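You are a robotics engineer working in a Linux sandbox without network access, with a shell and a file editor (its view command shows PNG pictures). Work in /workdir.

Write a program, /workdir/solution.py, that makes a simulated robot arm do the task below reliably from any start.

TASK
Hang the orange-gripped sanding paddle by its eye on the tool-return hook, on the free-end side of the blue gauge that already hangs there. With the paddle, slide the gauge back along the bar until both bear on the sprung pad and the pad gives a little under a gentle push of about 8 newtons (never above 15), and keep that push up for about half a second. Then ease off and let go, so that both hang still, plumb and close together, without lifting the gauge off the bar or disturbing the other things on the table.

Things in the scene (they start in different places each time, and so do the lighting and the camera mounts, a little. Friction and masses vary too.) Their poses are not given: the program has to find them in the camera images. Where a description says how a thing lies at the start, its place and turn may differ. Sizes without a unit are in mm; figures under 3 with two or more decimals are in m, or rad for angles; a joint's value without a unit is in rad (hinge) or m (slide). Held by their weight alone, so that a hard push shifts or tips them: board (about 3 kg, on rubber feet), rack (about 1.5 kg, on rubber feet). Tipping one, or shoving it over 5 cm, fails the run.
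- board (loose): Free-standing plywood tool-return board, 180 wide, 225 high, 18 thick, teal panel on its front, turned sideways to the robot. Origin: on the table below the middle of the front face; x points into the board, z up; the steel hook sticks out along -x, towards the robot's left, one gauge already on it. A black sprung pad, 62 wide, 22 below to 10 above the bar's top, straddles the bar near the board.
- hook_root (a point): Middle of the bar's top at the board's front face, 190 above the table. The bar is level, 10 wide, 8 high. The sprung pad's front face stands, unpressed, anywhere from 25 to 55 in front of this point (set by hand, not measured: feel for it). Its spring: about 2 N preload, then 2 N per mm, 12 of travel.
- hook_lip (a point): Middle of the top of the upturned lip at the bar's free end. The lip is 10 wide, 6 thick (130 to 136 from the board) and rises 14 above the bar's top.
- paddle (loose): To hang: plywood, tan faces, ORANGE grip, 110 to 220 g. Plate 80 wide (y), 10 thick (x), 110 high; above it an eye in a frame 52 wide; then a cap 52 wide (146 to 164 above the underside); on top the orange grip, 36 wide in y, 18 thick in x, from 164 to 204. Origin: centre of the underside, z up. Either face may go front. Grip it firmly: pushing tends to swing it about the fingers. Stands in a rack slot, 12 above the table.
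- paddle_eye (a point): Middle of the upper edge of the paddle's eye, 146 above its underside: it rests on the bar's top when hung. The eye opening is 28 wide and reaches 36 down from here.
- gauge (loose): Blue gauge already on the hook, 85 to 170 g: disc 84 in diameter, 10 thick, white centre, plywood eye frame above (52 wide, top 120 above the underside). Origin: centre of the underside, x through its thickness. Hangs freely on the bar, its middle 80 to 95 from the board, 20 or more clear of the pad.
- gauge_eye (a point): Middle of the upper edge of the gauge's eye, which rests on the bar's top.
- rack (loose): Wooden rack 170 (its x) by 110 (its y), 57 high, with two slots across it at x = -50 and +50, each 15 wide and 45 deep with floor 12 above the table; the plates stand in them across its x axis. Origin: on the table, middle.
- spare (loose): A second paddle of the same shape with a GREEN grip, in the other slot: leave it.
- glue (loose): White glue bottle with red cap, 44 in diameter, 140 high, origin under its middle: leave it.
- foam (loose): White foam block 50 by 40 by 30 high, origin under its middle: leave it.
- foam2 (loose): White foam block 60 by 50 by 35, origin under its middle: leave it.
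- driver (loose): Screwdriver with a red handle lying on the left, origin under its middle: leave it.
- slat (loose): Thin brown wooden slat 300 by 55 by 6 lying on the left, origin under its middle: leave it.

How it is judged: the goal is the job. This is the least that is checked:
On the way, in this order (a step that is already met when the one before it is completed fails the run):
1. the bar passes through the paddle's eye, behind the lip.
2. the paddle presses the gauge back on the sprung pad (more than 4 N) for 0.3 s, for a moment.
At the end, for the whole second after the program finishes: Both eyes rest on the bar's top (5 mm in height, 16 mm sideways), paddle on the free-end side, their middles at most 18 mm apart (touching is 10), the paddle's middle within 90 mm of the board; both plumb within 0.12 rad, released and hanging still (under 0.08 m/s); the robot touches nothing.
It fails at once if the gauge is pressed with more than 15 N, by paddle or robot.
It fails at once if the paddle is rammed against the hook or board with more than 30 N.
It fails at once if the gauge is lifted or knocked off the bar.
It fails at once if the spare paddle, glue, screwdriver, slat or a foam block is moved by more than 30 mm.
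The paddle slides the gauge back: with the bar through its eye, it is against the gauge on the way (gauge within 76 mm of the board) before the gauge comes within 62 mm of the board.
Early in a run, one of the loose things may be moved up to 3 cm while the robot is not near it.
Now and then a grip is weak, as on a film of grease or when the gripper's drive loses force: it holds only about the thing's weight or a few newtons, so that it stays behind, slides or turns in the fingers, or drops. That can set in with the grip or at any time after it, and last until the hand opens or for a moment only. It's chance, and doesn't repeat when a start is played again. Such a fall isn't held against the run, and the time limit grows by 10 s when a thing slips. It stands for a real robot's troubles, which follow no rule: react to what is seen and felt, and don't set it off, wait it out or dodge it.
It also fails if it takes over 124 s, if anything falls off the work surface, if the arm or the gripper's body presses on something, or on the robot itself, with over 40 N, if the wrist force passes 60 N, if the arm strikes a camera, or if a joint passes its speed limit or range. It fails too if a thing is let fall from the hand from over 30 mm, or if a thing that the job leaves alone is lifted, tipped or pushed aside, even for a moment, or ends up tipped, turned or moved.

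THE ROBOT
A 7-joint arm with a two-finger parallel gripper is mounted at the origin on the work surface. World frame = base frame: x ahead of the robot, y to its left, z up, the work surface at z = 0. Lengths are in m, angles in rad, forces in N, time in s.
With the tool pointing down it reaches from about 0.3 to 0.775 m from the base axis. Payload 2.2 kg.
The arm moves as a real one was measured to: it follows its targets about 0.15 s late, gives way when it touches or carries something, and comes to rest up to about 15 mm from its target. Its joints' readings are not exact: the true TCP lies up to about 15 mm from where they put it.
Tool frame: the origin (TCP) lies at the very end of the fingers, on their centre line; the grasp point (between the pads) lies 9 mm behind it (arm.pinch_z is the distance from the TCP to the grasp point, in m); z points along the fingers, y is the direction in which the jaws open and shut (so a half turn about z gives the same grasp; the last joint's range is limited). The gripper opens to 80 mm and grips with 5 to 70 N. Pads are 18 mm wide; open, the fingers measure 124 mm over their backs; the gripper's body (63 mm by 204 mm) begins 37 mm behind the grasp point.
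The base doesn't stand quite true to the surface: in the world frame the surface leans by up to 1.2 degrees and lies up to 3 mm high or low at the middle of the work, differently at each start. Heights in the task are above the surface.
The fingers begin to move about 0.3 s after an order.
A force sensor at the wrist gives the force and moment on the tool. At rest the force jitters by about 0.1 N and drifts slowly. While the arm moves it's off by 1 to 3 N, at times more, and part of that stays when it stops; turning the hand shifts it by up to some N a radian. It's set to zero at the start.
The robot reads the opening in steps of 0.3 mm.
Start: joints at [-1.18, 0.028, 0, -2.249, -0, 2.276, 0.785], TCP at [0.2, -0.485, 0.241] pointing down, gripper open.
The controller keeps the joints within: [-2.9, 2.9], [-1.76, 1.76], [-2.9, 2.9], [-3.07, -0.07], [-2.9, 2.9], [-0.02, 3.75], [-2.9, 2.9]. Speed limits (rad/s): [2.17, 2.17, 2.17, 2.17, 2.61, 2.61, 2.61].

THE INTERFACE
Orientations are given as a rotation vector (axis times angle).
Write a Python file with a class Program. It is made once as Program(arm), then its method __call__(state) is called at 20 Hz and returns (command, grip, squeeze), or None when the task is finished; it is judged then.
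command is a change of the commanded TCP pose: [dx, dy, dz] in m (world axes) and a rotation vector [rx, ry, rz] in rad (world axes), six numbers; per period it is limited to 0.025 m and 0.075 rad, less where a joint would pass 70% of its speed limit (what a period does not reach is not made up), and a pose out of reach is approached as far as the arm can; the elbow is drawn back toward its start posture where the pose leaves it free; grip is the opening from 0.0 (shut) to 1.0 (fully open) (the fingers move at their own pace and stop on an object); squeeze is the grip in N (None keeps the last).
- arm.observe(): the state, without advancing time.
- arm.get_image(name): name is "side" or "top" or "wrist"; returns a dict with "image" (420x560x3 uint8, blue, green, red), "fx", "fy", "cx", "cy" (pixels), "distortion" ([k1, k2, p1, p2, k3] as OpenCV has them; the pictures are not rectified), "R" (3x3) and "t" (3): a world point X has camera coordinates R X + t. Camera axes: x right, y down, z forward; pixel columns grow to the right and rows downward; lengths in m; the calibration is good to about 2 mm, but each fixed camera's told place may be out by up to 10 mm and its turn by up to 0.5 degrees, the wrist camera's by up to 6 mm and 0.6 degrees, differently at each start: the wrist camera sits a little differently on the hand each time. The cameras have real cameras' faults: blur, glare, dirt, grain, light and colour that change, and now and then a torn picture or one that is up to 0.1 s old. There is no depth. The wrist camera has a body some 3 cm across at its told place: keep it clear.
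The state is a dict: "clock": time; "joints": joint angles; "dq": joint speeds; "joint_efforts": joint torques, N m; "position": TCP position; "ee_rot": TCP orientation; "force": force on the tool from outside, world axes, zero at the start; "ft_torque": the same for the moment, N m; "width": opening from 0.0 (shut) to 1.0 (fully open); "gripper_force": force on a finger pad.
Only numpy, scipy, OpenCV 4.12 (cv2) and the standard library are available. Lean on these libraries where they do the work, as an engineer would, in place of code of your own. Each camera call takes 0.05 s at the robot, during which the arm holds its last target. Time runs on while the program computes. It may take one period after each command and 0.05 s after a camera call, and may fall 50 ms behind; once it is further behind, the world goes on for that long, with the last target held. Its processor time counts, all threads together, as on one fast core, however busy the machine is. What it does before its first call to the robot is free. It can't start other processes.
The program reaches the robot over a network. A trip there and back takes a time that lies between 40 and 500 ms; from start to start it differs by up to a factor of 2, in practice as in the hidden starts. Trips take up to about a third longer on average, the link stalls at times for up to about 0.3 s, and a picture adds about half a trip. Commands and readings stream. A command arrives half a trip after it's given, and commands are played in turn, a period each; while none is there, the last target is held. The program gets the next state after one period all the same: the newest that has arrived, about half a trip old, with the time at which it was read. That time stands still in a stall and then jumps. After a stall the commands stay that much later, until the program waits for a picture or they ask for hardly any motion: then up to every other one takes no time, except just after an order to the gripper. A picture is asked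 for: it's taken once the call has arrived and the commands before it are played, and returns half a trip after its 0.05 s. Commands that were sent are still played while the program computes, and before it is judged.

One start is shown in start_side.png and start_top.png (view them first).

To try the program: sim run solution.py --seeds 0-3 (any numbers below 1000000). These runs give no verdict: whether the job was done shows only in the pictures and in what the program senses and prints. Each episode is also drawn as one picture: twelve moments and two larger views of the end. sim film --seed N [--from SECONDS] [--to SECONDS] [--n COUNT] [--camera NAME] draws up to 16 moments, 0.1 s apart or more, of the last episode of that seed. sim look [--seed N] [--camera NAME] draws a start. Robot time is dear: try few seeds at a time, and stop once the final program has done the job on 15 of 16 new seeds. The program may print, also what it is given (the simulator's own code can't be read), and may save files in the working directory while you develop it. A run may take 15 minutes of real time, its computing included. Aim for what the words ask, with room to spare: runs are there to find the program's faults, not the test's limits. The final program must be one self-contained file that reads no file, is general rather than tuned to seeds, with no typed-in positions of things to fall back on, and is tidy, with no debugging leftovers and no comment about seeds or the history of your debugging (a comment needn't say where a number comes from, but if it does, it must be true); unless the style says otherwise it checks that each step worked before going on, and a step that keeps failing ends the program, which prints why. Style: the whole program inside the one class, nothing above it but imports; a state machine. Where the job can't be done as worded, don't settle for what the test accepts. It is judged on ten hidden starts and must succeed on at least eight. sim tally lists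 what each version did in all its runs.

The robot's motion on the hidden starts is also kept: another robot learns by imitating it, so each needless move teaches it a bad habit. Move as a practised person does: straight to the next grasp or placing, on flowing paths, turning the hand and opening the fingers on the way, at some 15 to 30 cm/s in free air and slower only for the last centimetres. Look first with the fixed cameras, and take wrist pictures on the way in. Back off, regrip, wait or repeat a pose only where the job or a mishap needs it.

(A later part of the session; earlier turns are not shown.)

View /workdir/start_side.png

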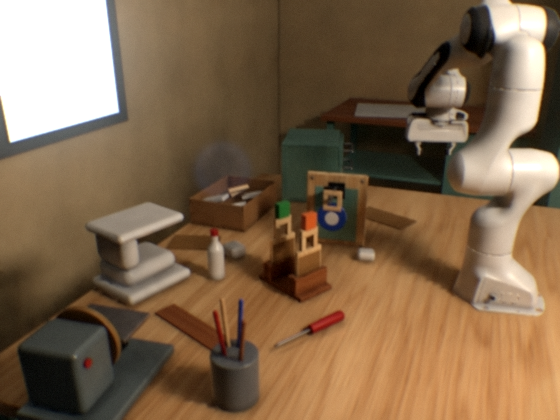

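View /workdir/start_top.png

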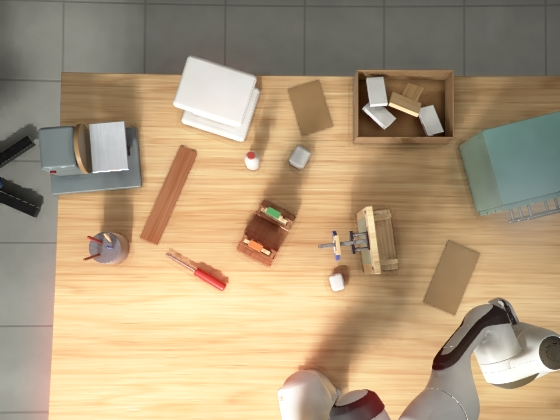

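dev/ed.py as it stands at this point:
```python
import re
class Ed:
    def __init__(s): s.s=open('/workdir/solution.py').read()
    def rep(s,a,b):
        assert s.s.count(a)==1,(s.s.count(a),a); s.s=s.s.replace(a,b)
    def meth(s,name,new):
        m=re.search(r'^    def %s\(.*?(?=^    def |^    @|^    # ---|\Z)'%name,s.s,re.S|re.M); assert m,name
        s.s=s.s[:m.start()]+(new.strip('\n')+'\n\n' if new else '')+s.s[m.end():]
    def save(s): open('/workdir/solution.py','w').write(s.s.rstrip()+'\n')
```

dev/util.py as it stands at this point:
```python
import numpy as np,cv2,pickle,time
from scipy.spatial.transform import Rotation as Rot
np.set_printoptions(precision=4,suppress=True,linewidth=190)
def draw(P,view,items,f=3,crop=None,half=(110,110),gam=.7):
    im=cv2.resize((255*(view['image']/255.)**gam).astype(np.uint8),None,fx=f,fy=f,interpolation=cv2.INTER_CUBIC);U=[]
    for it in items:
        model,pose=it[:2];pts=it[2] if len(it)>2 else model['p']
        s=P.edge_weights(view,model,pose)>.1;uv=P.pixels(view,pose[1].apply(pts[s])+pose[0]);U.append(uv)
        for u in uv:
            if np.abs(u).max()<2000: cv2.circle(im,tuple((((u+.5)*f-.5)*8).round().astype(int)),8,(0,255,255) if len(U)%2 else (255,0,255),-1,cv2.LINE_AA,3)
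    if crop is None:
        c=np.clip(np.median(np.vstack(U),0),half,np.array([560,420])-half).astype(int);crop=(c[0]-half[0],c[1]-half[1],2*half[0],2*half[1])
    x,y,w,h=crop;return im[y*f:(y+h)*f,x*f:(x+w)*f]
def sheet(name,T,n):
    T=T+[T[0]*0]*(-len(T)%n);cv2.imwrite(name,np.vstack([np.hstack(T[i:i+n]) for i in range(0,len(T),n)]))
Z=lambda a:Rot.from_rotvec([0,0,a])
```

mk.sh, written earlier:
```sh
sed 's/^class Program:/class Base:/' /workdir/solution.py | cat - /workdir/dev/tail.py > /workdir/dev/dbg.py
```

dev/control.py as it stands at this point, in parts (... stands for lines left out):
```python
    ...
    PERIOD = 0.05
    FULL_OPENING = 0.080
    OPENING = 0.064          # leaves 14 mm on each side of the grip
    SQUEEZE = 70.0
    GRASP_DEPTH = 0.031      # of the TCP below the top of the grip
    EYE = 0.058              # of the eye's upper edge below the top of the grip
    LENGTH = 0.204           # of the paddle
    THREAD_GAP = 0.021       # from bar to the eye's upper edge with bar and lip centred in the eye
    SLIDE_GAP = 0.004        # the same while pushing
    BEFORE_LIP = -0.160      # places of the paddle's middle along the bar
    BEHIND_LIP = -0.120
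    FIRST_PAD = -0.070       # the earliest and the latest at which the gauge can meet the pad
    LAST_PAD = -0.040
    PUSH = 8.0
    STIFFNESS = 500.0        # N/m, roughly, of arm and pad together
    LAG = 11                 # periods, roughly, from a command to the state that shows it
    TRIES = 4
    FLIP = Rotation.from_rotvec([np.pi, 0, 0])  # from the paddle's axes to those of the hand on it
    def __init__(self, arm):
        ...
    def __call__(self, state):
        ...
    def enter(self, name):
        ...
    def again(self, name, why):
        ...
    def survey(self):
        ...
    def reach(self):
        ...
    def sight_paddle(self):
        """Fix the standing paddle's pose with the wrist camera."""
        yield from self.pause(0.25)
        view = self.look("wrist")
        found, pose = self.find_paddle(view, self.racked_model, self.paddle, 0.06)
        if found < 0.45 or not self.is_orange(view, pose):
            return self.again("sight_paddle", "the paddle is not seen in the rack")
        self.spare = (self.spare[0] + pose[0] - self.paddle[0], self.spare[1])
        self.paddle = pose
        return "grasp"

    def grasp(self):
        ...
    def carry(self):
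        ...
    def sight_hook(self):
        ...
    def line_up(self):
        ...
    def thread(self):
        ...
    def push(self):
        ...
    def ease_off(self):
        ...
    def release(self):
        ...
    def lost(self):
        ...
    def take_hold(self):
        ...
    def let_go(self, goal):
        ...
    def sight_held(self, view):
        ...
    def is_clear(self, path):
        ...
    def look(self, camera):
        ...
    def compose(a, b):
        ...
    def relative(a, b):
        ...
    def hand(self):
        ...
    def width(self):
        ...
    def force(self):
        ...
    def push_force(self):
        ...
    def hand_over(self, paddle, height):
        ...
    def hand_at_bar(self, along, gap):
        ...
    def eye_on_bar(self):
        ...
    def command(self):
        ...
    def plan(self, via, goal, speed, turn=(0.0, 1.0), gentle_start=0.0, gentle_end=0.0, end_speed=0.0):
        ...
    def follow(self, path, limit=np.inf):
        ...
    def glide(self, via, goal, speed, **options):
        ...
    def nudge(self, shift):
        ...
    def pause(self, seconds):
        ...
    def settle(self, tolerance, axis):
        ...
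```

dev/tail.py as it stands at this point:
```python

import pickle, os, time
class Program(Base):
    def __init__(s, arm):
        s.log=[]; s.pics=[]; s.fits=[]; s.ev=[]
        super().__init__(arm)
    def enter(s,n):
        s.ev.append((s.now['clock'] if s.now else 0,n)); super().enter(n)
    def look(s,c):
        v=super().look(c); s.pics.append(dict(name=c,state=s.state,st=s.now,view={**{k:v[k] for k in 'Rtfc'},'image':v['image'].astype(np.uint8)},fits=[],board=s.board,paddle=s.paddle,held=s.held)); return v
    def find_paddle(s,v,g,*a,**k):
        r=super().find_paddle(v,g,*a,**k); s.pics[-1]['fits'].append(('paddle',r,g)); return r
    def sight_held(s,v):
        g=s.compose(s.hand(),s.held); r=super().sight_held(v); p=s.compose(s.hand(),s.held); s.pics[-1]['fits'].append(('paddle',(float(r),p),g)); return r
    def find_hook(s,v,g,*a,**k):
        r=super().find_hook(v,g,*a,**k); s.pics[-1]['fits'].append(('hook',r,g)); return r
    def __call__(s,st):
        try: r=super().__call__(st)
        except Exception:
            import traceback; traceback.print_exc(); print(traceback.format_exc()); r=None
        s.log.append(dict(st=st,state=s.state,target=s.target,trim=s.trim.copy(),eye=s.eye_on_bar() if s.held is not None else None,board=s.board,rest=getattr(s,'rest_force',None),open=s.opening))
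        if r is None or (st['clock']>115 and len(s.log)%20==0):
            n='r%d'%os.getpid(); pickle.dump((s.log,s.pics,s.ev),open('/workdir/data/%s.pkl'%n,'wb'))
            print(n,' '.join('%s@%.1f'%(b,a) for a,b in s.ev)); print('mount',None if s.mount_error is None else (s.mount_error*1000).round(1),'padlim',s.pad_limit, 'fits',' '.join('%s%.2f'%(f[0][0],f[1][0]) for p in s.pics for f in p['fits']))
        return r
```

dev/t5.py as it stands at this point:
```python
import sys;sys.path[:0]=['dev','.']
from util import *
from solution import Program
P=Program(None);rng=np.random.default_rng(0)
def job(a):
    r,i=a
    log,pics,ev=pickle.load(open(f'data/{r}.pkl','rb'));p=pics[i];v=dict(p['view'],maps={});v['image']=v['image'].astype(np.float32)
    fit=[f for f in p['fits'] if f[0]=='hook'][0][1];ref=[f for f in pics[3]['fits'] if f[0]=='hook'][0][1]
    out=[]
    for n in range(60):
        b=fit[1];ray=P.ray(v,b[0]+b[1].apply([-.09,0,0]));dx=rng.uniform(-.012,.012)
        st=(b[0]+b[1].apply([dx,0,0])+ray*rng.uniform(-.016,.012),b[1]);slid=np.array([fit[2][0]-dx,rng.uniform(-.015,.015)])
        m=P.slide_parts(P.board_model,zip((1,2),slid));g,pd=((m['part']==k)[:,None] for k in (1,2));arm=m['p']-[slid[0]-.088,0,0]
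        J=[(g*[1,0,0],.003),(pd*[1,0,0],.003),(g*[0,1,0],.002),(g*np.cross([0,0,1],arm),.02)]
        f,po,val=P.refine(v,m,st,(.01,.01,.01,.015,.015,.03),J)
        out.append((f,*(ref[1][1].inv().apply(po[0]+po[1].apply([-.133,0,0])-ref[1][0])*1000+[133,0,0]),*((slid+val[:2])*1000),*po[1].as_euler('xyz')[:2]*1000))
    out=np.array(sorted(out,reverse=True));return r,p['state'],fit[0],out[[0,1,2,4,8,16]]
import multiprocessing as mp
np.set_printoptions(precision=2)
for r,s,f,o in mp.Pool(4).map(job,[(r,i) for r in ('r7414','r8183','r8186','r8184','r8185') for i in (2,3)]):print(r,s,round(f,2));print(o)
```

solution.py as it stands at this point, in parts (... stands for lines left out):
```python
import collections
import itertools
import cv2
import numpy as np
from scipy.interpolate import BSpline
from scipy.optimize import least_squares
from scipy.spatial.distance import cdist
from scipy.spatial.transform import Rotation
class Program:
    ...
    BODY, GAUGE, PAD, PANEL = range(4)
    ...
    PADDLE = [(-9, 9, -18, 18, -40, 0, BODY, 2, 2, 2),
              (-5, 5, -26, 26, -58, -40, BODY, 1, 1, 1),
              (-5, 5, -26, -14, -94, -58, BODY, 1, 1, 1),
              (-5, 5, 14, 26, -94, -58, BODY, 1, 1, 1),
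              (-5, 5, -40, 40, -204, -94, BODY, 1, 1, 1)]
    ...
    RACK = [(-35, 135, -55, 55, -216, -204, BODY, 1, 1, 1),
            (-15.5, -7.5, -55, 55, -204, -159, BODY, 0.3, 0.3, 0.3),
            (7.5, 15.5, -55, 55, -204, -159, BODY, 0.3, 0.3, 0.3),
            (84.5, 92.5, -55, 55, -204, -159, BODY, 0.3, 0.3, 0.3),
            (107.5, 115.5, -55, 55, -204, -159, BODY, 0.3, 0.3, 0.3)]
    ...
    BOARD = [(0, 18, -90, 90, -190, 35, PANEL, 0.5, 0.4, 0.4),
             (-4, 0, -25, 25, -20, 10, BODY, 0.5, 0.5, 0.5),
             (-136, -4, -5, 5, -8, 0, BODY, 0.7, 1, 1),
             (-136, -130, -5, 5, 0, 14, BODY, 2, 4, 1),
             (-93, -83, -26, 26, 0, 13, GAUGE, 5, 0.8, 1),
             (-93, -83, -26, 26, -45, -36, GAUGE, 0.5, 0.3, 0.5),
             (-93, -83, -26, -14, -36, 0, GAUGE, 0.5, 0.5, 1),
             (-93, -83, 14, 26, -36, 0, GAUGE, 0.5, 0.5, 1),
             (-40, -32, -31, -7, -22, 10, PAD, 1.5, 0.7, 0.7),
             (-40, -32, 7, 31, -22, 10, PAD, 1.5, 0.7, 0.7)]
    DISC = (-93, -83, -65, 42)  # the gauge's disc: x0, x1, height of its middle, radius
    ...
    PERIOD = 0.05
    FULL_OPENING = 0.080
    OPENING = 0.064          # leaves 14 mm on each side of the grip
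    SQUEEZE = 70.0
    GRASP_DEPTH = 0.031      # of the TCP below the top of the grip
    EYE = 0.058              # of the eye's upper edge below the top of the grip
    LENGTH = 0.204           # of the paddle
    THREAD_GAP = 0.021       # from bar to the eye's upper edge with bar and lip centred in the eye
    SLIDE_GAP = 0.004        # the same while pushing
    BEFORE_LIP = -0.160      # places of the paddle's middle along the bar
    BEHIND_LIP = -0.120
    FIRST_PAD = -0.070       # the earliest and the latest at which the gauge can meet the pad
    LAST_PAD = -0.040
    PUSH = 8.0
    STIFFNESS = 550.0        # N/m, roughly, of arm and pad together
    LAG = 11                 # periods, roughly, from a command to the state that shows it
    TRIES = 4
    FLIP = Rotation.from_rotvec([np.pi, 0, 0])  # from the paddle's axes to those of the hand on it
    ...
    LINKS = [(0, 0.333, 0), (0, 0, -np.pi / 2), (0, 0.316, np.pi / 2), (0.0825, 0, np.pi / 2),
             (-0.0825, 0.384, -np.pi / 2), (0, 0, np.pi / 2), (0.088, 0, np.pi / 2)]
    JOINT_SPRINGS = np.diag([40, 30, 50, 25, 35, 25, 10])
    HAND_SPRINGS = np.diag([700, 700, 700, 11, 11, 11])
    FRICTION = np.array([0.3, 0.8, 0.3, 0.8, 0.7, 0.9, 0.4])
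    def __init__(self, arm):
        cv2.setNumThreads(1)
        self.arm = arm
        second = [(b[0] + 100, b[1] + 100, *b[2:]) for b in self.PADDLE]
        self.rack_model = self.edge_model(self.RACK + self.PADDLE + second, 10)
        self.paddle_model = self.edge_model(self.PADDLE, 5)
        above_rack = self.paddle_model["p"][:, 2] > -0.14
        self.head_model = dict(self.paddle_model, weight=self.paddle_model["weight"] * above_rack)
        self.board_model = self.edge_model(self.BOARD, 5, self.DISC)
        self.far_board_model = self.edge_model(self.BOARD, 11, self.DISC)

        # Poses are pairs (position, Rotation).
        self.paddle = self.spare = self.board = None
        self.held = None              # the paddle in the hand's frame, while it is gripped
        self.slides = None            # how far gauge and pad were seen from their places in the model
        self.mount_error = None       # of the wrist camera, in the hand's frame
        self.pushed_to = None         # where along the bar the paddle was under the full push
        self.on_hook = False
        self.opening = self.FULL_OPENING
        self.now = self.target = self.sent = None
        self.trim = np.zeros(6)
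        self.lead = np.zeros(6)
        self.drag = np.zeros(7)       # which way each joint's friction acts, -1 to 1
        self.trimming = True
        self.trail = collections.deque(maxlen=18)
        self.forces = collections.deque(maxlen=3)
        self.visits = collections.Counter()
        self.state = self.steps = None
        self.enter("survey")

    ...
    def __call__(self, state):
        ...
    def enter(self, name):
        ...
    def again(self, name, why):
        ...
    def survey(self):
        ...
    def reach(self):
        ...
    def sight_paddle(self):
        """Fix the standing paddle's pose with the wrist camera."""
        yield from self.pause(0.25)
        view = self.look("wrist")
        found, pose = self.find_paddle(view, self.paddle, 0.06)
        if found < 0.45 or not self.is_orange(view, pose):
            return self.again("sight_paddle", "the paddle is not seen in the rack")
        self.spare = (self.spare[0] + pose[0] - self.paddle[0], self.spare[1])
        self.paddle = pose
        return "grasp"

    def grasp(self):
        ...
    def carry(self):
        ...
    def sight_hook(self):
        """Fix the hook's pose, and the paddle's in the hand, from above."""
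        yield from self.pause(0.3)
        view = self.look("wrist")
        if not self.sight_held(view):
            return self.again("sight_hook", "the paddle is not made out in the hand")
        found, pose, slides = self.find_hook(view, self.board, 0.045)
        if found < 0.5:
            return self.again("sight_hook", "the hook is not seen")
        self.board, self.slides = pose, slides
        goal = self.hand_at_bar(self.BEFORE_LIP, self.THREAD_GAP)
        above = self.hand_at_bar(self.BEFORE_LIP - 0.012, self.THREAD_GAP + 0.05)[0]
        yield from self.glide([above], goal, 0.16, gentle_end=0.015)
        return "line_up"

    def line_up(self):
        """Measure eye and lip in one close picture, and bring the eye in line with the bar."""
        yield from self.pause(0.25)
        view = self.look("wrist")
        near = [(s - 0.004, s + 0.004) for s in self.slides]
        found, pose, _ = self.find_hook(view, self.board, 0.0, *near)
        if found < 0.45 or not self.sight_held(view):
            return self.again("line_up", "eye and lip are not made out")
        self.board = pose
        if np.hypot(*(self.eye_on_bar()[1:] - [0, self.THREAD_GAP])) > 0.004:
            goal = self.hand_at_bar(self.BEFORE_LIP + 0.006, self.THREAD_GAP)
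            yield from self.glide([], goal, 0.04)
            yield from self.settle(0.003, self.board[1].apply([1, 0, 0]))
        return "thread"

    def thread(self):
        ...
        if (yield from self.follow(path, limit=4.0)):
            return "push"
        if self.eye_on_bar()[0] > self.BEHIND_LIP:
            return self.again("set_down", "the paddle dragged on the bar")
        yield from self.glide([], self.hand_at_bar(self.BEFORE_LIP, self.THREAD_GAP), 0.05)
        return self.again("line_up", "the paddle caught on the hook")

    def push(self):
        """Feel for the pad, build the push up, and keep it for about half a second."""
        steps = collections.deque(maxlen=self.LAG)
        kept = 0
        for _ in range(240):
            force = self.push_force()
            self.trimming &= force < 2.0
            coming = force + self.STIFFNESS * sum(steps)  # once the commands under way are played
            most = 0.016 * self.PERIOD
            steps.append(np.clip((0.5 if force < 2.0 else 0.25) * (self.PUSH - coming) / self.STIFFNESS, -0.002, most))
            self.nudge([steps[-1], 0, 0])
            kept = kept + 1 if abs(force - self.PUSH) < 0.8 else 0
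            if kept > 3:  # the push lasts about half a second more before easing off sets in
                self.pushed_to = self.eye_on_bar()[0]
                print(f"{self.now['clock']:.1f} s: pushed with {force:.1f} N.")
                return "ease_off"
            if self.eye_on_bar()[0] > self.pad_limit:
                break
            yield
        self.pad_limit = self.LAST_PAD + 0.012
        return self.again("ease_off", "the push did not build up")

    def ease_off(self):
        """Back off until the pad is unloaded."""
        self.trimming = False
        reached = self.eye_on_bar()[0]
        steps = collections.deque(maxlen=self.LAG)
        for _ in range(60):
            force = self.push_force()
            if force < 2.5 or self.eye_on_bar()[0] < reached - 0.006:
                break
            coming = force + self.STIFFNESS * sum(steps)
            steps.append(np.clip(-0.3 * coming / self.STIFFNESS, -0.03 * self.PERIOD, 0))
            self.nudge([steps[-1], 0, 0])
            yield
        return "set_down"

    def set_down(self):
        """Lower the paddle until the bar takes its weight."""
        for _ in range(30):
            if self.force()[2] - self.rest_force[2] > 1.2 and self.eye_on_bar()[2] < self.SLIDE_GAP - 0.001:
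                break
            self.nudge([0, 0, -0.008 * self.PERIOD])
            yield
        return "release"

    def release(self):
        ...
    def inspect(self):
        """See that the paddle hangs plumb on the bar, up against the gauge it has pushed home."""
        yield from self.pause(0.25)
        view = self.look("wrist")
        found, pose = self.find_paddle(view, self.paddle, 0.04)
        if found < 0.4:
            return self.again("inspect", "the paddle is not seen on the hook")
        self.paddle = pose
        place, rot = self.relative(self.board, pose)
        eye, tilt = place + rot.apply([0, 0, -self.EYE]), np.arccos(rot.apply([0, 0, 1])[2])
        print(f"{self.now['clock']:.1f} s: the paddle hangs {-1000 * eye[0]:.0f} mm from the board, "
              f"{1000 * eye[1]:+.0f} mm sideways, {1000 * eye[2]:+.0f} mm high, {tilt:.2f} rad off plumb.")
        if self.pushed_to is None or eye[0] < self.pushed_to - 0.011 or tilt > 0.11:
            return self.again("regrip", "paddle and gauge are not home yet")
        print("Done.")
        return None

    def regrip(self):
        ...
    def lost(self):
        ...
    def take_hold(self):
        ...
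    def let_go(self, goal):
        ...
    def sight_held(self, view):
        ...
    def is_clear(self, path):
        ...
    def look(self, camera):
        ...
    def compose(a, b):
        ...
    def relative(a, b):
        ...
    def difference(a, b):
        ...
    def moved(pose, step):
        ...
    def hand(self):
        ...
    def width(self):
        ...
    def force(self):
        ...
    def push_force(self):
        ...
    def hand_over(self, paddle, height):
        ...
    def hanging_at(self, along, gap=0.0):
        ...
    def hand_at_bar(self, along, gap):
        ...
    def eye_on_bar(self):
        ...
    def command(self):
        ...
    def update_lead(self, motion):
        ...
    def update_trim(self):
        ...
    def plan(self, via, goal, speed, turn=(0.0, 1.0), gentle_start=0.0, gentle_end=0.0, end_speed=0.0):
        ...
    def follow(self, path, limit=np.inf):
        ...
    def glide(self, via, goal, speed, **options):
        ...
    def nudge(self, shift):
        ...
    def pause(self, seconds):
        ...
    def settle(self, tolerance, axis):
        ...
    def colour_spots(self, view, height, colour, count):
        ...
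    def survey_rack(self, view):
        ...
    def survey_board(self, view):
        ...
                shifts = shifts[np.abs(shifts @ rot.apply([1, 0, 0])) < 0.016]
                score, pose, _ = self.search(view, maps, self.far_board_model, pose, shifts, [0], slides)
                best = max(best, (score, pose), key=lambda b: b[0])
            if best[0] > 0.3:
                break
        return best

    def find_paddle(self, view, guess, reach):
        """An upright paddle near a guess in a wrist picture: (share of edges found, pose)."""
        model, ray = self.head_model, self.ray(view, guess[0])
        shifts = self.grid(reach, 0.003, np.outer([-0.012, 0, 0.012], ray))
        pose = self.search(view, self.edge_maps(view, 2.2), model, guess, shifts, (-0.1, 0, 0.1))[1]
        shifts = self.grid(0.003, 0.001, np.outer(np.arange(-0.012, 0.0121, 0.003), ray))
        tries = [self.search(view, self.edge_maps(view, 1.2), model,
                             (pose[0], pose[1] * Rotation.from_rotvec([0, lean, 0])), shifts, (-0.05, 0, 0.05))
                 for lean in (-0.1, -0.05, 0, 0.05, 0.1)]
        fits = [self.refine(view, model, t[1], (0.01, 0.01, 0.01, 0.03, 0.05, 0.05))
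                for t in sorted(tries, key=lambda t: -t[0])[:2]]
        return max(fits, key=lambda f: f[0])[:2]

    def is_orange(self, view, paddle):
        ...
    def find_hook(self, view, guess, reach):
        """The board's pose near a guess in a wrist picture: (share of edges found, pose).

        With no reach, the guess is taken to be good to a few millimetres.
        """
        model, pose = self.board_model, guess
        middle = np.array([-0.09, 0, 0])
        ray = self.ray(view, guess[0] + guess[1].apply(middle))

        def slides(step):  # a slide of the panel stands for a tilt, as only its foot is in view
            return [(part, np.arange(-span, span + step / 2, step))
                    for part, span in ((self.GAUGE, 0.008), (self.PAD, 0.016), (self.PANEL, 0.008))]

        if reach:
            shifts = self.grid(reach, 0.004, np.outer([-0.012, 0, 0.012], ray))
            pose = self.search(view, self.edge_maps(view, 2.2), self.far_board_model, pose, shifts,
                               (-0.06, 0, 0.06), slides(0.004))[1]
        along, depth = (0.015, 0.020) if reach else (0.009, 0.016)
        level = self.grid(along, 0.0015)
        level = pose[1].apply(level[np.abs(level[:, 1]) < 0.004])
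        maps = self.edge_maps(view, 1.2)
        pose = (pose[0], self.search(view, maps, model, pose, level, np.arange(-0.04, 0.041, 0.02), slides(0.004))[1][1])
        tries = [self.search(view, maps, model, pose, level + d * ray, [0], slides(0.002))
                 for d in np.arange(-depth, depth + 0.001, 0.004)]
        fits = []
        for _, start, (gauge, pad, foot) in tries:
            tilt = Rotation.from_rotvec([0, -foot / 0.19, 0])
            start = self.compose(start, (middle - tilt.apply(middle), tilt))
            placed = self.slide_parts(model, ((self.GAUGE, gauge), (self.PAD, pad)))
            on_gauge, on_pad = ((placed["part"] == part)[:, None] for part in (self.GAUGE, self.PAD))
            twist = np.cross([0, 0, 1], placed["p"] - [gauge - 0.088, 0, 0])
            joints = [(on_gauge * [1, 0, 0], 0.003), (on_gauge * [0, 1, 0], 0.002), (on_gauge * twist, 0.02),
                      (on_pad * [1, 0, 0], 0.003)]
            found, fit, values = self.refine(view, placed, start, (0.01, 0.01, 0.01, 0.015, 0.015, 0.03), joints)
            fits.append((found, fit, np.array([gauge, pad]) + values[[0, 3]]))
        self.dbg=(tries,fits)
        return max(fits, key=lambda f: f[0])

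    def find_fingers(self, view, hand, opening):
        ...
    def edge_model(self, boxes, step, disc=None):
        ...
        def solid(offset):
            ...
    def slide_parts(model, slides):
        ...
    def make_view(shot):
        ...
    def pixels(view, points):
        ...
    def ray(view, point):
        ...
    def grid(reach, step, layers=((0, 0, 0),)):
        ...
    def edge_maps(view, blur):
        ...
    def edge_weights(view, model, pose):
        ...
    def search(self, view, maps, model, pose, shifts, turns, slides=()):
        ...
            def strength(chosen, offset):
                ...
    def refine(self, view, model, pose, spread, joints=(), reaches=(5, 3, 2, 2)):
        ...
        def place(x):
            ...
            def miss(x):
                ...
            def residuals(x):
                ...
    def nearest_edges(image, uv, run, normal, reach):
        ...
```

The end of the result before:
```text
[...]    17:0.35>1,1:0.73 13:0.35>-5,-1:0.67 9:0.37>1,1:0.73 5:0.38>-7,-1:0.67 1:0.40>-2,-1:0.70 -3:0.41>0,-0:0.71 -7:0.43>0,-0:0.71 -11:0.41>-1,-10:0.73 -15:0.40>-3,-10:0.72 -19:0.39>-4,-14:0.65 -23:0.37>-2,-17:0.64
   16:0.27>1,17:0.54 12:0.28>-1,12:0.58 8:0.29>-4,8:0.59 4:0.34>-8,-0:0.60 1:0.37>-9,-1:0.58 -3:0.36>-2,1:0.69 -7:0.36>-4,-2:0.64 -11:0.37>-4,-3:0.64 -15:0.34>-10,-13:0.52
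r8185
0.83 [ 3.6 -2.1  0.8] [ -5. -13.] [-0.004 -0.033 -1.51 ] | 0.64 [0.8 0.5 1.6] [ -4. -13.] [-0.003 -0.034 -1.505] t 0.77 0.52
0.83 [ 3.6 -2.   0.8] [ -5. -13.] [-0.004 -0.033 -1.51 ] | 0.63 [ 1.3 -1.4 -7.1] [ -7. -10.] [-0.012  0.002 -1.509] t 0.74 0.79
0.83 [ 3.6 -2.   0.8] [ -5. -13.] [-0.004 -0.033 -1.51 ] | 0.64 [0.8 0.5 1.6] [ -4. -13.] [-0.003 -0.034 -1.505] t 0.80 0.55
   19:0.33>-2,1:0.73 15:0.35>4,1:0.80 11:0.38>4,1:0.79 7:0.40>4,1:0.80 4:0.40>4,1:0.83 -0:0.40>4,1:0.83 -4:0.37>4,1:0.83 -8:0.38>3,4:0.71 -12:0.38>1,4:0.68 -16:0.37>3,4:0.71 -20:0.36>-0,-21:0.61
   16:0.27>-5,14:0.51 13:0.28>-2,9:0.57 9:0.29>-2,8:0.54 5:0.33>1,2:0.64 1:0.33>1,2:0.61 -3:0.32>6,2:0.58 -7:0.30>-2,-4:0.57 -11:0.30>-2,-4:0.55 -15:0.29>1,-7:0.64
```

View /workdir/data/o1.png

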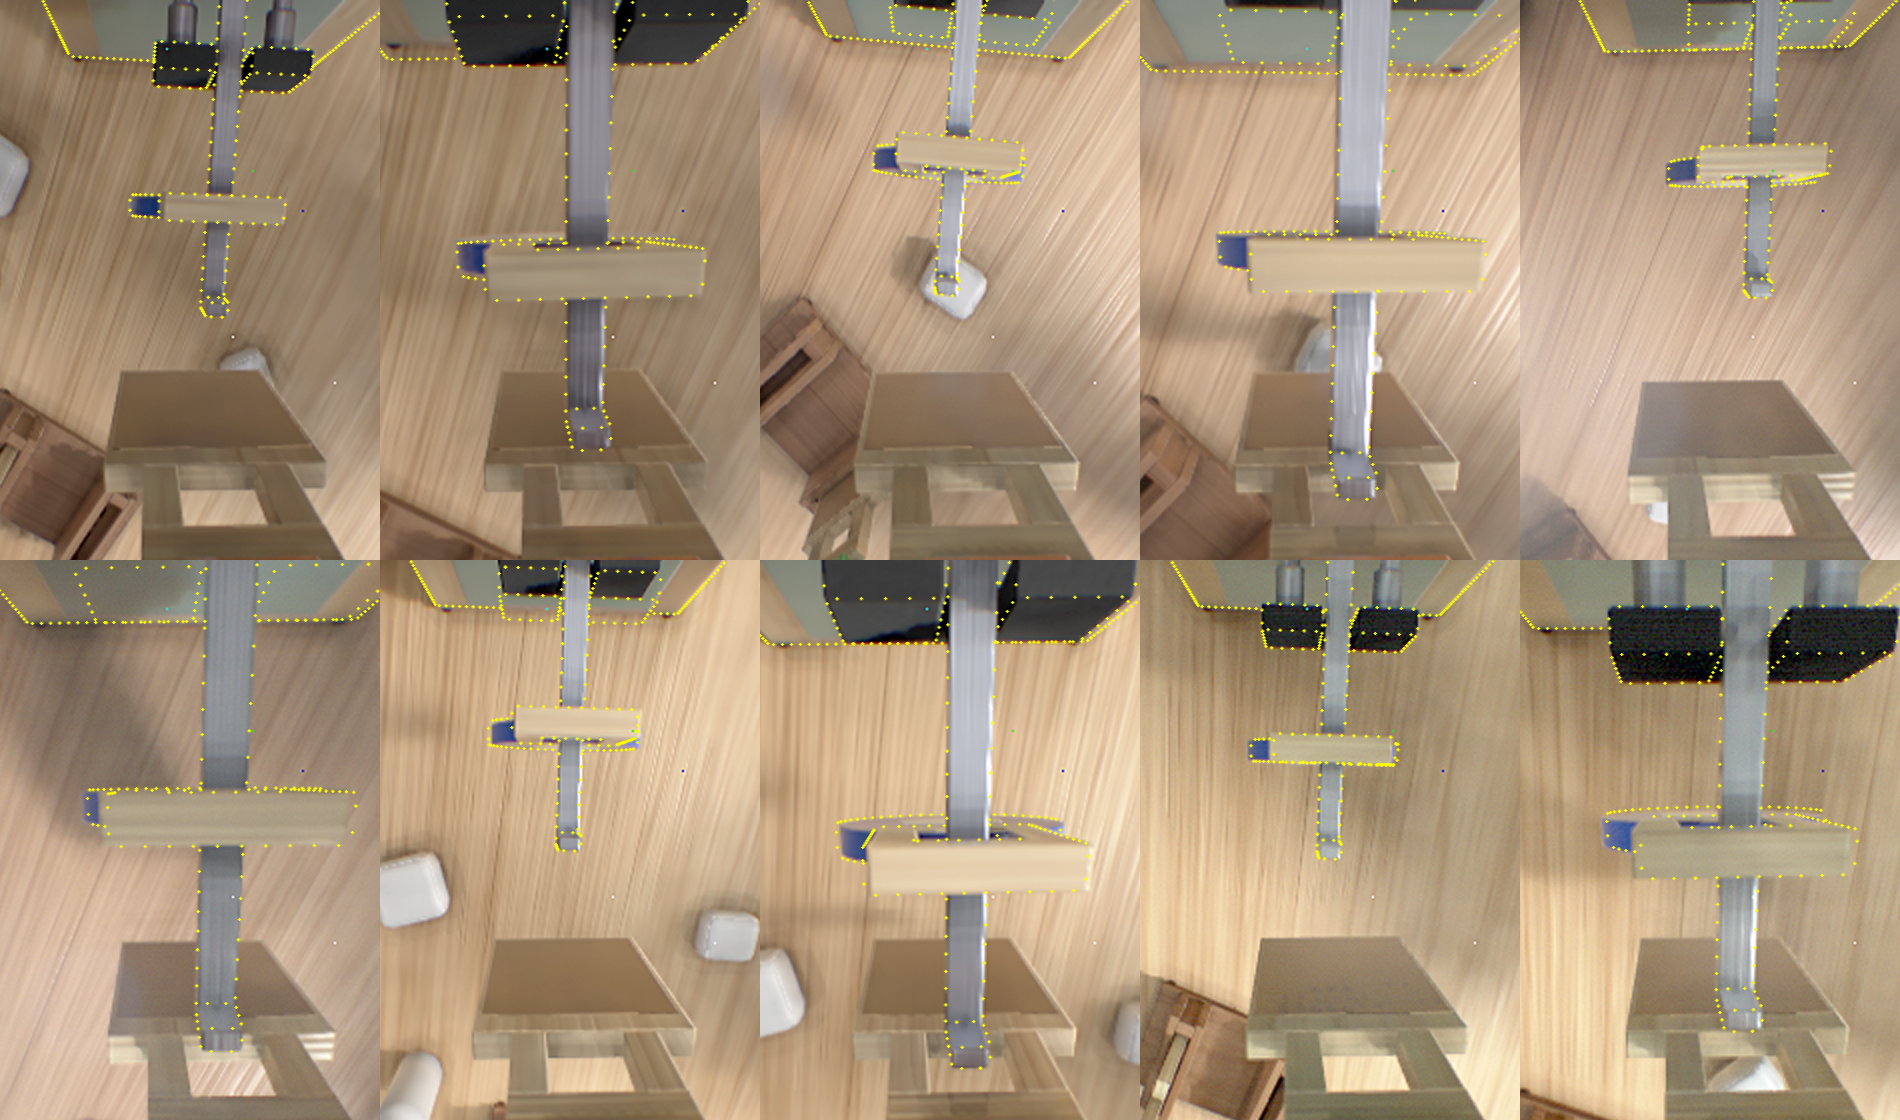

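```bash
cd /workdir; python3 - <<'E'
import sys;sys.path.insert(0,'dev')
from ed import Ed
e=Ed()
e.rep("        self.dbg=(tries,fits)\n        return max(fits, key=lambda f: f[0])","        heights = np.array([fit[1][0][2] for fit in fits])\n        return max(fits, key=lambda f: f[0] + 0.01 * np.sum(np.abs(heights - f[1][0][2]) < 0.002))")
e.rep("along, depth = (0.015, 0.020) if reach else (0.009, 0.016)","along, depth = (0.015, 0.018) if reach else (0.009, 0.008)")
e.rep("np.arange(-depth, depth + 0.001, 0.004)]","np.linspace(-depth, depth, 6 if reach else 5)]")
e.rep("pose = (pose[0], self.search(view, maps, model, pose, level, np.arange(-0.04, 0.041, 0.02), slides(0.004))[1][1])","if reach:\n            turns = np.arange(-0.04, 0.041, 0.02)\n            pose = (pose[0], self.search(view, maps, model, pose, level[::2], turns, slides(0.004))[1][1])")
e.rep("found, pose, slides = self.find_hook(view, self.board, 0.045)","found, pose, _ = self.find_hook(view, self.board, 0.05)")
e.rep("self.board, self.slides = pose, slides","self.board = pose")
e.rep("        self.slides = None            # how far gauge and pad were seen from their places in the model\n","")
e.rep('''        near = [(s - 0.004, s + 0.004) for s in self.slides]
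        found, pose, _ = self.find_hook(view, self.board, 0.0, *near)
''','''        found, pose, _ = self.find_hook(view, self.board, 0.0)
''')
e.rep('''        self.board = pose
        if np.hypot''','''        # The close picture tells best where the lip lies; the higher one told its height and tilt better.
        lip = np.array([-0.133, 0, 0])
        near, far = (p[0] + p[1].apply(lip) for p in (pose, self.board))
        ray = self.ray(view, near)
        self.board = (near + ray * 0.65 * (far - near)[2] / ray[2] - self.board[1].apply(lip), self.board[1])
        if np.hypot''')
e.rep("def find_paddle(self, view, guess, reach):","def find_paddle(self, view, model, guess, reach):")
e.rep("model, ray = self.head_model, self.ray(view, guess[0])","ray = self.ray(view, guess[0])")
e.rep("self.find_paddle(view, self.paddle, 0.06)","self.find_paddle(view, self.racked_model, self.paddle, 0.06)")
e.rep("self.find_paddle(view, self.paddle, 0.04)","self.find_paddle(view, self.hung_model, self.paddle, 0.04)")
a=e.s.index("        above_rack =");b=e.s.index("        self.board_model =")
e.s=e.s[:a]+'''        self.racked_model, self.hung_model = (  # what shows above the rack, and above the gauge
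            dict(self.paddle_model, weight=self.paddle_model["weight"] * (self.paddle_model["p"][:, 2] > z))
            for z in (-0.14, -0.057))
'''+e.s[b:]
e.rep("self.pushed_to - 0.011","self.pushed_to - 0.009")
e.rep("if found < 0.4:\n            return self.again(\"inspect\"","if found < 0.5:\n            return self.again(\"inspect\"")
e.meth("push",'''
    def push(self):
        """Feel for the pad, build the push up, and keep it for about half a second."""
        steps = collections.deque(maxlen=self.LAG)
        kept, last_reading = 0, None
        for _ in range(240):
            force = self.push_force()
            self.trimming &= force < 2.0
            coming = force + self.STIFFNESS * sum(steps)  # once the commands under way are played
            step = np.clip(0.4 * (self.PUSH + 0.3 - coming) / self.STIFFNESS, -0.002, 0.015 * self.PERIOD)
            steps.append(step if self.now["clock"] != last_reading else 0.0)  # never push on blind
            last_reading = self.now["clock"]
            self.nudge([steps[-1], 0, 0])
            kept = kept + 1 if force > self.PUSH - 0.7 else 0
            if kept > 2:  # the push lasts about half a second more before easing off sets in
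                self.pushed_to = self.eye_on_bar()[0]
                print(f"{self.now['clock']:.1f} s: pushed with {force:.1f} N.")
                return "ease_off"
            if self.eye_on_bar()[0] > self.LAST_PAD + 0.012:
                break
            yield
        return self.again("ease_off", "the push did not build up")
''')
e.rep("if force < 2.5 or","if force < 3.5 or")
e.rep("-0.008 * self.PERIOD","-0.007 * self.PERIOD")
e.save()
t=open('dev/tail.py').read()
t=t.replace("def find_paddle(s,v,g,*a,**k):\n        r=super().find_paddle(v,g,*a,**k)","def find_paddle(s,v,m,g,*a,**k):\n        r=super().find_paddle(v,m,g,*a,**k)").replace("'padlim',s.pad_limit,","").replace("trim=s.trim.copy(),","trim=s.trim.copy(),lead=s.lead.copy(),")
open('dev/tail.py','w').write(t)
E
cat > dev/sum.py <<'E'
import sys;sys.path[:0]=['dev','.']
from util import *
for r in sys.argv[1:]:
    log,pics,ev=pickle.load(open(f'data/{r}.pkl','rb'))
    E=np.array([l['eye'] for l in log if l['state']=='thread' and -.143<l['eye'][0]<-.123])*1000
    F=[(l['st']['clock'],(l['rest']-l['st']['force'])@l['board'][1].apply([1,0,0])) for l in log if l['state'] in('push','ease_off','set_down')];F=np.array(F)
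    L=[l for l in log if l['state']=='release'];S=[l for l in log if l['state']=='set_down'];h=[p for p in pics if p['state']=='line_up'][-1]
    from solution import Program as P
    held=[p for p in pics if p['state']=='line_up'][-1];f=[f for f in held['fits'] if f[0]=='paddle'][0];st=held['st'];held=P.relative((st['position'],Rot.from_rotvec(st['ee_rot'])),f[1][1])
    st=L[4]['st'];po=P.compose((st['position'],Rot.from_rotvec(st['ee_rot'])),held);B=L[4]['board'];eye=B[1].inv().apply(po[0]+po[1].apply([0,0,-.058])-B[0])*1000
    print(r,'lip y %.1f..%.1f z %.1f..%.1f'%(E[:,1].min(),E[:,1].max(),E[:,2].min(),E[:,2].max()),'Fmax %.1f >7: %.2fs >4: %.2fs'%(F[:,1].max(),(F[:,1]>7).sum()*.05,(F[:,1]>4).sum()*.05),'deep %.1f'%(max(l['eye'][0] for l in log if l['state'] in('push','ease_off'))*1000),'release',eye.round(1),B[1].inv().apply(st['force']).round(1),'held',(held[0]*1000).round(1),'carryF %.1f'%max(np.linalg.norm(l['st']['force'][:2]) for l in log if l['state']=='carry'))
E
sh dev/mk.sh; sim run dev/dbg.py --seeds 12-17 | tee data/out; python3 dev/sum.py $(grep -o '^ *r[0-9]\+' data/out)
```

```text
seed 12: ran (6.03 s, 0.27 s of it while the program computed)
  peaks (forces smoothed over 0.04 s; joint_speed as a share of its limit): {'wrist_N': 1.2, 'joint_speed': 0.36}
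  printed:
    Traceback (most recent call last):
      File "/workdir/dev/dbg.py", line 872, in __call__
        try: r=super().__call__(st)
               ~~~~~~~~~~~~~~~~^^^^
      File "/workdir/dev/dbg.py", line 112, in __call__
        next(self.steps)
        ~~~~^^^^^^^^^^^^
      File "/workdir/dev/dbg.py", line 161, in sight_paddle
        view = self.look("wrist")
      File "/workdir/dev/dbg.py", line 864, in look
        v=super().look(c); s.pics.append(dict(name=c,state=s.state,st=s.now,view={**{k:v[k] for k in 'Rtfc'},'image':v['image'].astype(np.uint8)},fits=[],board=s.board,paddle=s.paddle,held=s.held)); return v
      File "/workdir/dev/dbg.py", line 394, in look
        found, seen = self.find_fingers(view, (place, rot), self.width())
                      ~~~~~~~~~~~~~~~~~^^^^^^^^^^^^^^^^^^^^^^^^^^^^^^^^^^
      File "/workdir/dev/dbg.py", line 651, in find_fingers
        model = self.edge_model([(-8.5, 8.5, half - 0.2, half + 8.2, -19, -4, self.BODY, 1),
      File "/workdir/dev/dbg.py", line 671, in edge_model
        rows.append([*(middle + u * (hi - lo) * axes[a]), *axes[a], *n, *m, part, weights[a]])
                                                                                  ~~~~~~~^^^
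    IndexError: index 1 is out of bounds for axis 0 with size 1
    Traceback (most recent call last):
      File "/workdir/dev/dbg.py", line 872, in __call__
        try: r=super().__call__(st)
               ~~~~~~~~~~~~~~~~^^^^
      File "/workdir/dev/dbg.py", line 112, in __call__
        next(self.steps)
        ~~~~^^^^^^^^^^^^
      File "/workdir/dev/dbg.py", line 161, in sight_paddle
        view = self.look("wrist")
      File "/workdir/dev/dbg.py", line 864, in look
        v=super().look(c); s.pics.append(dict(name=c,state=s.state,st=s.now,view={**{k:v[k] for k in 'Rtfc'},'image':v['image'].astype(np.uint8)},fits=[],board=s.board,paddle=s.paddle,held=s.held)); return v
      File "/workdir/dev/dbg.py", line 394, in look
        found, seen = self.find_fingers(view, (place, rot), self.width())
                      ~~~~~~~~~~~~~~~~~^^^^^^^^^^^^^^^^^^^^^^^^^^^^^^^^^^
      File "/workdir/dev/dbg.py", line 651, in find_fingers
        model = self.edge_model([(-8.5, 8.5, half - 0.2, half + 8.2, -19, -4, self.BODY, 1),
      File "/workdir/dev/dbg.py", line 671, in edge_model
        rows.append([*(middle + u * (hi - lo) * axes[a]), *axes[a], *n, *m, part, weights[a]])
                                                                                  ~~~~~~~^^^
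    IndexError: index 1 is out of bounds for axis 0 with size 1
    
    r11709 survey@0.0 reach@0.6 sight_paddle@4.0
    mount None fits 
seed 13: ran (5.79 s, 0.25 s of it while the program computed)
  peaks (forces smoothed over 0.04 s; joint_speed as a share of its limit): {'wrist_N': 1.27, 'joint_speed': 0.28}
  printed:
    Traceback (most recent call last):
      File "/workdir/dev/dbg.py", line 872, in __call__
        try: r=super().__call__(st)
               ~~~~~~~~~~~~~~~~^^^^
      File "/workdir/dev/dbg.py", line 112, in __call__
        next(self.steps)
        ~~~~^^^^^^^^^^^^
      File "/workdir/dev/dbg.py", line 161, in sight_paddle
        view = self.look("wrist")
      File "/workdir/dev/dbg.py", line 864, in look
        v=super().look(c); s.pics.append(dict(name=c,state=s.state,st=s.now,view={**{k:v[k] for k in 'Rtfc'},'image':v['image'].astype(np.uint8)},fits=[],board=s.board,paddle=s.paddle,held=s.held)); return v
      File "/workdir/dev/dbg.py", line 394, in look
        found, seen = self.find_fingers(view, (place, rot), self.width())
                      ~~~~~~~~~~~~~~~~~^^^^^^^^^^^^^^^^^^^^^^^^^^^^^^^^^^
      File "/workdir/dev/dbg.py", line 651, in find_fingers
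        model = self.edge_model([(-8.5, 8.5, half - 0.2, half + 8.2, -19, -4, self.BODY, 1),
      File "/workdir/dev/dbg.py", line 671, in edge_model
        rows.append([*(middle + u * (hi - lo) * axes[a]), *axes[a], *n, *m, part, weights[a]])
                                                                                  ~~~~~~~^^^
    IndexError: index 1 is out of bounds for axis 0 with size 1
    Traceback (most recent call last):
      File "/workdir/dev/dbg.py", line 872, in __call__
        try: r=super().__call__(st)
               ~~~~~~~~~~~~~~~~^^^^
      File "/workdir/dev/dbg.py", line 112, in __call__
        next(self.steps)
        ~~~~^^^^^^^^^^^^
      File "/workdir/dev/dbg.py", line 161, in sight_paddle
        view = self.look("wrist")
      File "/workdir/dev/dbg.py", line 864, in look
        v=super().look(c); s.pics.append(dict(name=c,state=s.state,st=s.now,view={**{k:v[k] for k in 'Rtfc'},'image':v['image'].astype(np.uint8)},fits=[],board=s.board,paddle=s.paddle,held=s.held)); return v
      File "/workdir/dev/dbg.py", line 394, in look
        found, seen = self.find_fingers(view, (place, rot), self.width())
                      ~~~~~~~~~~~~~~~~~^^^^^^^^^^^^^^^^^^^^^^^^^^^^^^^^^^
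      File "/workdir/dev/dbg.py", line 651, in find_fingers
        model = self.edge_model([(-8.5, 8.5, half - 0.2, half + 8.2, -19, -4, self.BODY, 1),
      File "/workdir/dev/dbg.py", line 671, in edge_model
        rows.append([*(middle + u * (hi - lo) * axes[a]), *axes[a], *n, *m, part, weights[a]])
                                                                                  ~~~~~~~^^^
    IndexError: index 1 is out of bounds for axis 0 with size 1
    
    r11711 survey@0.0 reach@0.6 sight_paddle@3.6
    mount None fits 
seed 14: ran (6.39 s, 0.27 s of it while the program computed)
  peaks (forces smoothed over 0.04 s; joint_speed as a share of its limit): {'wrist_N': 1.19, 'joint_speed': 0.41}
  printed:
    Traceback (most recent call last):
      File "/workdir/dev/dbg.py", line 872, in __call__
        try: r=super().__call__(st)
               ~~~~~~~~~~~~~~~~^^^^
      File "/workdir/dev/dbg.py", line 112, in __call__
        next(self.steps)
        ~~~~^^^^^^^^^^^^
      File "/workdir/dev/dbg.py", line 161, in sight_paddle
        view = self.look("wrist")
      File "/workdir/dev/dbg.py", line 864, in look
        v=super().look(c); s.pics.append(dict(name=c,state=s.state,st=s.now,view={**{k:v[k] for k in 'Rtfc'},'image':v['image'].astype(np.uint8)},fits=[],board=s.board,paddle=s.paddle,held=s.held)); return v
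      File "/workdir/dev/dbg.py", line 394, in look
        found, seen = self.find_fingers(view, (place, rot), self.width())
                      ~~~~~~~~~~~~~~~~~^^^^^^^^^^^^^^^^^^^^^^^^^^^^^^^^^^
      File "/workdir/dev/dbg.py", line 651, in find_fingers
        model = self.edge_model([(-8.5, 8.5, half - 0.2, half + 8.2, -19, -4, self.BODY, 1),
      File "/workdir/dev/dbg.py", line 671, in edge_model
        rows.append([*(middle + u * (hi - lo) * axes[a]), *axes[a], *n, *m, part, weights[a]])
                                                                                  ~~~~~~~^^^
    IndexError: index 1 is out of bounds for axis 0 with size 1
    Traceback (most recent call last):
      File "/workdir/dev/dbg.py", line 872, in __call__
        try: r=super().__call__(st)
               ~~~~~~~~~~~~~~~~^^^^
      File "/workdir/dev/dbg.py", line 112, in __call__
        next(self.steps)
        ~~~~^^^^^^^^^^^^
      File "/workdir/dev/dbg.py", line 161, in sight_paddle
        view = self.look("wrist")
      File "/workdir/dev/dbg.py", line 864, in look
        v=super().look(c); s.pics.append(dict(name=c,state=s.state,st=s.now,view={**{k:v[k] for k in 'Rtfc'},'image':v['image'].astype(np.uint8)},fits=[],board=s.board,paddle=s.paddle,held=s.held)); return v
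      File "/workdir/dev/dbg.py", line 394, in look
        found, seen = self.find_fingers(view, (place, rot), self.width())
                      ~~~~~~~~~~~~~~~~~^^^^^^^^^^^^^^^^^^^^^^^^^^^^^^^^^^
      File "/workdir/dev/dbg.py", line 651, in find_fingers
        model = self.edge_model([(-8.5, 8.5, half - 0.2, half + 8.2, -19, -4, self.BODY, 1),
      File "/workdir/dev/dbg.py", line 671, in edge_model
        rows.append([*(middle + u * (hi - lo) * axes[a]), *axes[a], *n, *m, part, weights[a]])
                                                                                  ~~~~~~~^^^
    IndexError: index 1 is out of bounds for axis 0 with size 1
    
    r11716 survey@0.0 reach@0.6 sight_paddle@4.2
    mount None fits 
seed 15: ran (6.02 s, 0.24 s of it while the program computed)
  peaks (forces smoothed over 0.04 s; joint_speed as a share of its limit): {'wrist_N': 1.22, 'joint_speed': 0.43}
  printed:
    Traceback (most recent call last):
      File "/workdir/dev/dbg.py", line 872, in __call__
        try: r=super().__call__(st)
               ~~~~~~~~~~~~~~~~^^^^
      File "/workdir/dev/dbg.py", line 112, in __call__
        next(self.steps)
        ~~~~^^^^^^^^^^^^
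      File "/workdir/dev/dbg.py", line 161, in sight_paddle
        view = self.look("wrist")
      File "/workdir/dev/dbg.py", line 864, in look
        v=super().look(c); s.pics.append(dict(name=c,state=s.state,st=s.now,view={**{k:v[k] for k in 'Rtfc'},'image':v['image'].astype(np.uint8)},fits=[],board=s.board,paddle=s.paddle,held=s.held)); return v
      File "/workdir/dev/dbg.py", line 394, in look
        found, seen = self.find_fingers(view, (place, rot), self.width())
                      ~~~~~~~~~~~~~~~~~^^^^^^^^^^^^^^^^^^^^^^^^^^^^^^^^^^
      File "/workdir/dev/dbg.py", line 651, in find_fingers
        model = self.edge_model([(-8.5, 8.5, half - 0.2, half + 8.2, -19, -4, self.BODY, 1),
      File "/workdir/dev/dbg.py", line 671, in edge_model
        rows.append([*(middle + u * (hi - lo) * axes[a]), *axes[a], *n, *m, part, weights[a]])
                                                                                  ~~~~~~~^^^
    IndexError: index 1 is out of bounds for axis 0 with size 1
    Traceback (most recent call last):
      File "/workdir/dev/dbg.py", line 872, in __call__
        try: r=super().__call__(st)
               ~~~~~~~~~~~~~~~~^^^^
      File "/workdir/dev/dbg.py", line 112, in __call__
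        next(self.steps)
        ~~~~^^^^^^^^^^^^
      File "/workdir/dev/dbg.py", line 161, in sight_paddle
        view = self.look("wrist")
      File "/workdir/dev/dbg.py", line 864, in look
        v=super().look(c); s.pics.append(dict(name=c,state=s.state,st=s.now,view={**{k:v[k] for k in 'Rtfc'},'image':v['image'].astype(np.uint8)},fits=[],board=s.board,paddle=s.paddle,held=s.held)); return v
      File "/workdir/dev/dbg.py", line 394, in look
        found, seen = self.find_fingers(view, (place, rot), self.width())
                      ~~~~~~~~~~~~~~~~~^^^^^^^^^^^^^^^^^^^^^^^^^^^^^^^^^^
      File "/workdir/dev/dbg.py", line 651, in find_fingers
        model = self.edge_model([(-8.5, 8.5, half - 0.2, half + 8.2, -19, -4, self.BODY, 1),
      File "/workdir/dev/dbg.py", line 671, in edge_model
        rows.append([*(middle + u * (hi - lo) * axes[a]), *axes[a], *n, *m, part, weights[a]])
                                                                                  ~~~~~~~^^^
    IndexError: index 1 is out of bounds for axis 0 with size 1
    
    r11718 survey@0.0 reach@0.5 sight_paddle@4.0
    mount None fits 
seed 16: ran (5.67 s, 0.2 s of it while the program computed)
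  peaks (forces smoothed over 0.04 s; joint_speed as a share of its limit): {'wrist_N': 1.16, 'joint_speed': 0.27}
  printed:
    Traceback (most recent call last):
      File "/workdir/dev/dbg.py", line 872, in __call__
        try: r=super().__call__(st)
               ~~~~~~~~~~~~~~~~^^^^
      File "/workdir/dev/dbg.py", line 112, in __call__
        next(self.steps)
        ~~~~^^^^^^^^^^^^
      File "/workdir/dev/dbg.py", line 161, in sight_paddle
        view = self.look("wrist")
      File "/workdir/dev/dbg.py", line 864, in look
        v=super().look(c); s.pics.append(dict(name=c,state=s.state,st=s.now,view={**{k:v[k] for k in 'Rtfc'},'image':v['image'].astype(np.uint8)},fits=[],board=s.board,paddle=s.paddle,held=s.held)); return v
      File "/workdir/dev/dbg.py", line 394, in look
        found, seen = self.find_fingers(view, (place, rot), self.width())
                      ~~~~~~~~~~~~~~~~~^^^^^^^^^^^^^^^^^^^^^^^^^^^^^^^^^^
      File "/workdir/dev/dbg.py", line 651, in find_fingers
        model = self.edge_model([(-8.5, 8.5, half - 0.2, half + 8.2, -19, -4, self.BODY, 1),
      File "/workdir/dev/dbg.py", line 671, in edge_model
        rows.append([*(middle + u * (hi - lo) * axes[a]), *axes[a], *n, *m, part, weights[a]])
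                                                                                  ~~~~~~~^^^
    IndexError: index 1 is out of bounds for axis 0 with size 1
    Traceback (most recent call last):
      File "/workdir/dev/dbg.py", line 872, in __call__
        try: r=super().__call__(st)
               ~~~~~~~~~~~~~~~~^^^^
      File "/workdir/dev/dbg.py", line 112, in __call__
        next(self.steps)
        ~~~~^^^^^^^^^^^^
      File "/workdir/dev/dbg.py", line 161, in sight_paddle
        view = self.look("wrist")
      File "/workdir/dev/dbg.py", line 864, in look
        v=super().look(c); s.pics.append(dict(name=c,state=s.state,st=s.now,view={**{k:v[k] for k in 'Rtfc'},'image':v['image'].astype(np.uint8)},fits=[],board=s.board,paddle=s.paddle,held=s.held)); return v
      File "/workdir/dev/dbg.py", line 394, in look
        found, seen = self.find_fingers(view, (place, rot), self.width())
                      ~~~~~~~~~~~~~~~~~^^^^^^^^^^^^^^^^^^^^^^^^^^^^^^^^^^
      File "/workdir/dev/dbg.py", line 651, in find_fingers
        model = self.edge_model([(-8.5, 8.5, half - 0.2, half + 8.2, -19, -4, self.BODY, 1),
      File "/workdir/dev/dbg.py", line 671, in edge_model
        rows.append([*(middle + u * (hi - lo) * axes[a]), *axes[a], *n, *m, part, weights[a]])
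                                                                                  ~~~~~~~^^^
    IndexError: index 1 is out of bounds for axis 0 with size 1
    
    r12121 survey@0.0 reach@0.7 sight_paddle@3.4
    mount None fits 
seed 17: ran (5.72 s, 0.22 s of it while the program computed)
  peaks (forces smoothed over 0.04 s; joint_speed as a share of its limit): {'wrist_N': 1.22, 'joint_speed': 0.29}
  printed:
    Traceback (most recent call last):
      File "/workdir/dev/dbg.py", line 872, in __call__
        try: r=super().__call__(st)
               ~~~~~~~~~~~~~~~~^^^^
      File "/workdir/dev/dbg.py", line 112, in __call__
        next(self.steps)
        ~~~~^^^^^^^^^^^^
      File "/workdir/dev/dbg.py", line 161, in sight_paddle
        view = self.look("wrist")
      File "/workdir/dev/dbg.py", line 864, in look
        v=super().look(c); s.pics.append(dict(name=c,state=s.state,st=s.now,view={**{k:v[k] for k in 'Rtfc'},'image':v['image'].astype(np.uint8)},fits=[],board=s.board,paddle=s.paddle,held=s.held)); return v
      File "/workdir/dev/dbg.py", line 394, in look
        found, seen = self.find_fingers(view, (place, rot), self.width())
                      ~~~~~~~~~~~~~~~~~^^^^^^^^^^^^^^^^^^^^^^^^^^^^^^^^^^
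      File "/workdir/dev/dbg.py", line 651, in find_fingers
        model = self.edge_model([(-8.5, 8.5, half - 0.2, half + 8.2, -19, -4, self.BODY, 1),
      File "/workdir/dev/dbg.py", line 671, in edge_model
        rows.append([*(middle + u * (hi - lo) * axes[a]), *axes[a], *n, *m, part, weights[a]])
                                                                                  ~~~~~~~^^^
    IndexError: index 1 is out of bounds for axis 0 with size 1
    Traceback (most recent call last):
      File "/workdir/dev/dbg.py", line 872, in __call__
        try: r=super().__call__(st)
               ~~~~~~~~~~~~~~~~^^^^
      File "/workdir/dev/dbg.py", line 112, in __call__
        next(self.steps)
        ~~~~^^^^^^^^^^^^
      File "/workdir/dev/dbg.py", line 161, in sight_paddle
        view = self.look("wrist")
      File "/workdir/dev/dbg.py", line 864, in look
        v=super().look(c); s.pics.append(dict(name=c,state=s.state,st=s.now,view={**{k:v[k] for k in 'Rtfc'},'image':v['image'].astype(np.uint8)},fits=[],board=s.board,paddle=s.paddle,held=s.held)); return v
      File "/workdir/dev/dbg.py", line 394, in look
        found, seen = self.find_fingers(view, (place, rot), self.width())
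                      ~~~~~~~~~~~~~~~~~^^^^^^^^^^^^^^^^^^^^^^^^^^^^^^^^^^
      File "/workdir/dev/dbg.py", line 651, in find_fingers
        model = self.edge_model([(-8.5, 8.5, half - 0.2, half + 8.2, -19, -4, self.BODY, 1),
      File "/workdir/dev/dbg.py", line 671, in edge_model
        rows.append([*(middle + u * (hi - lo) * axes[a]), *axes[a], *n, *m, part, weights[a]])
                                                                                  ~~~~~~~^^^
    IndexError: index 1 is out of bounds for axis 0 with size 1
    
    r12151 survey@0.0 reach@0.5 sight_paddle@3.7
    mount None fits 
seed 12 drawn, picture: /workdir/pics/film_15_12.png
seed 13 drawn, picture: /workdir/pics/film_15_13.png
seed 14 drawn, picture: /workdir/pics/film_15_14.png
seed 15 drawn, picture: /workdir/pics/film_15_15.png
seed 16 drawn, picture: /workdir/pics/film_15_16.png
seed 17 drawn, picture: /workdir/pics/film_15_17.png
6 run
Traceback (most recent call last):
  File "/workdir/dev/sum.py", line 7, in <module>
    L=[l for l in log if l['state']=='release'];S=[l for l in log if l['state']=='set_down'];h=[p for p in pics if p['state']=='line_up'][-1]
                                                                                               ~~~~~~~~~~~~~~~~~~~~~~~~~~~~~~~~~~~~~~~~~~^^^^
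IndexError: list index out of range
```

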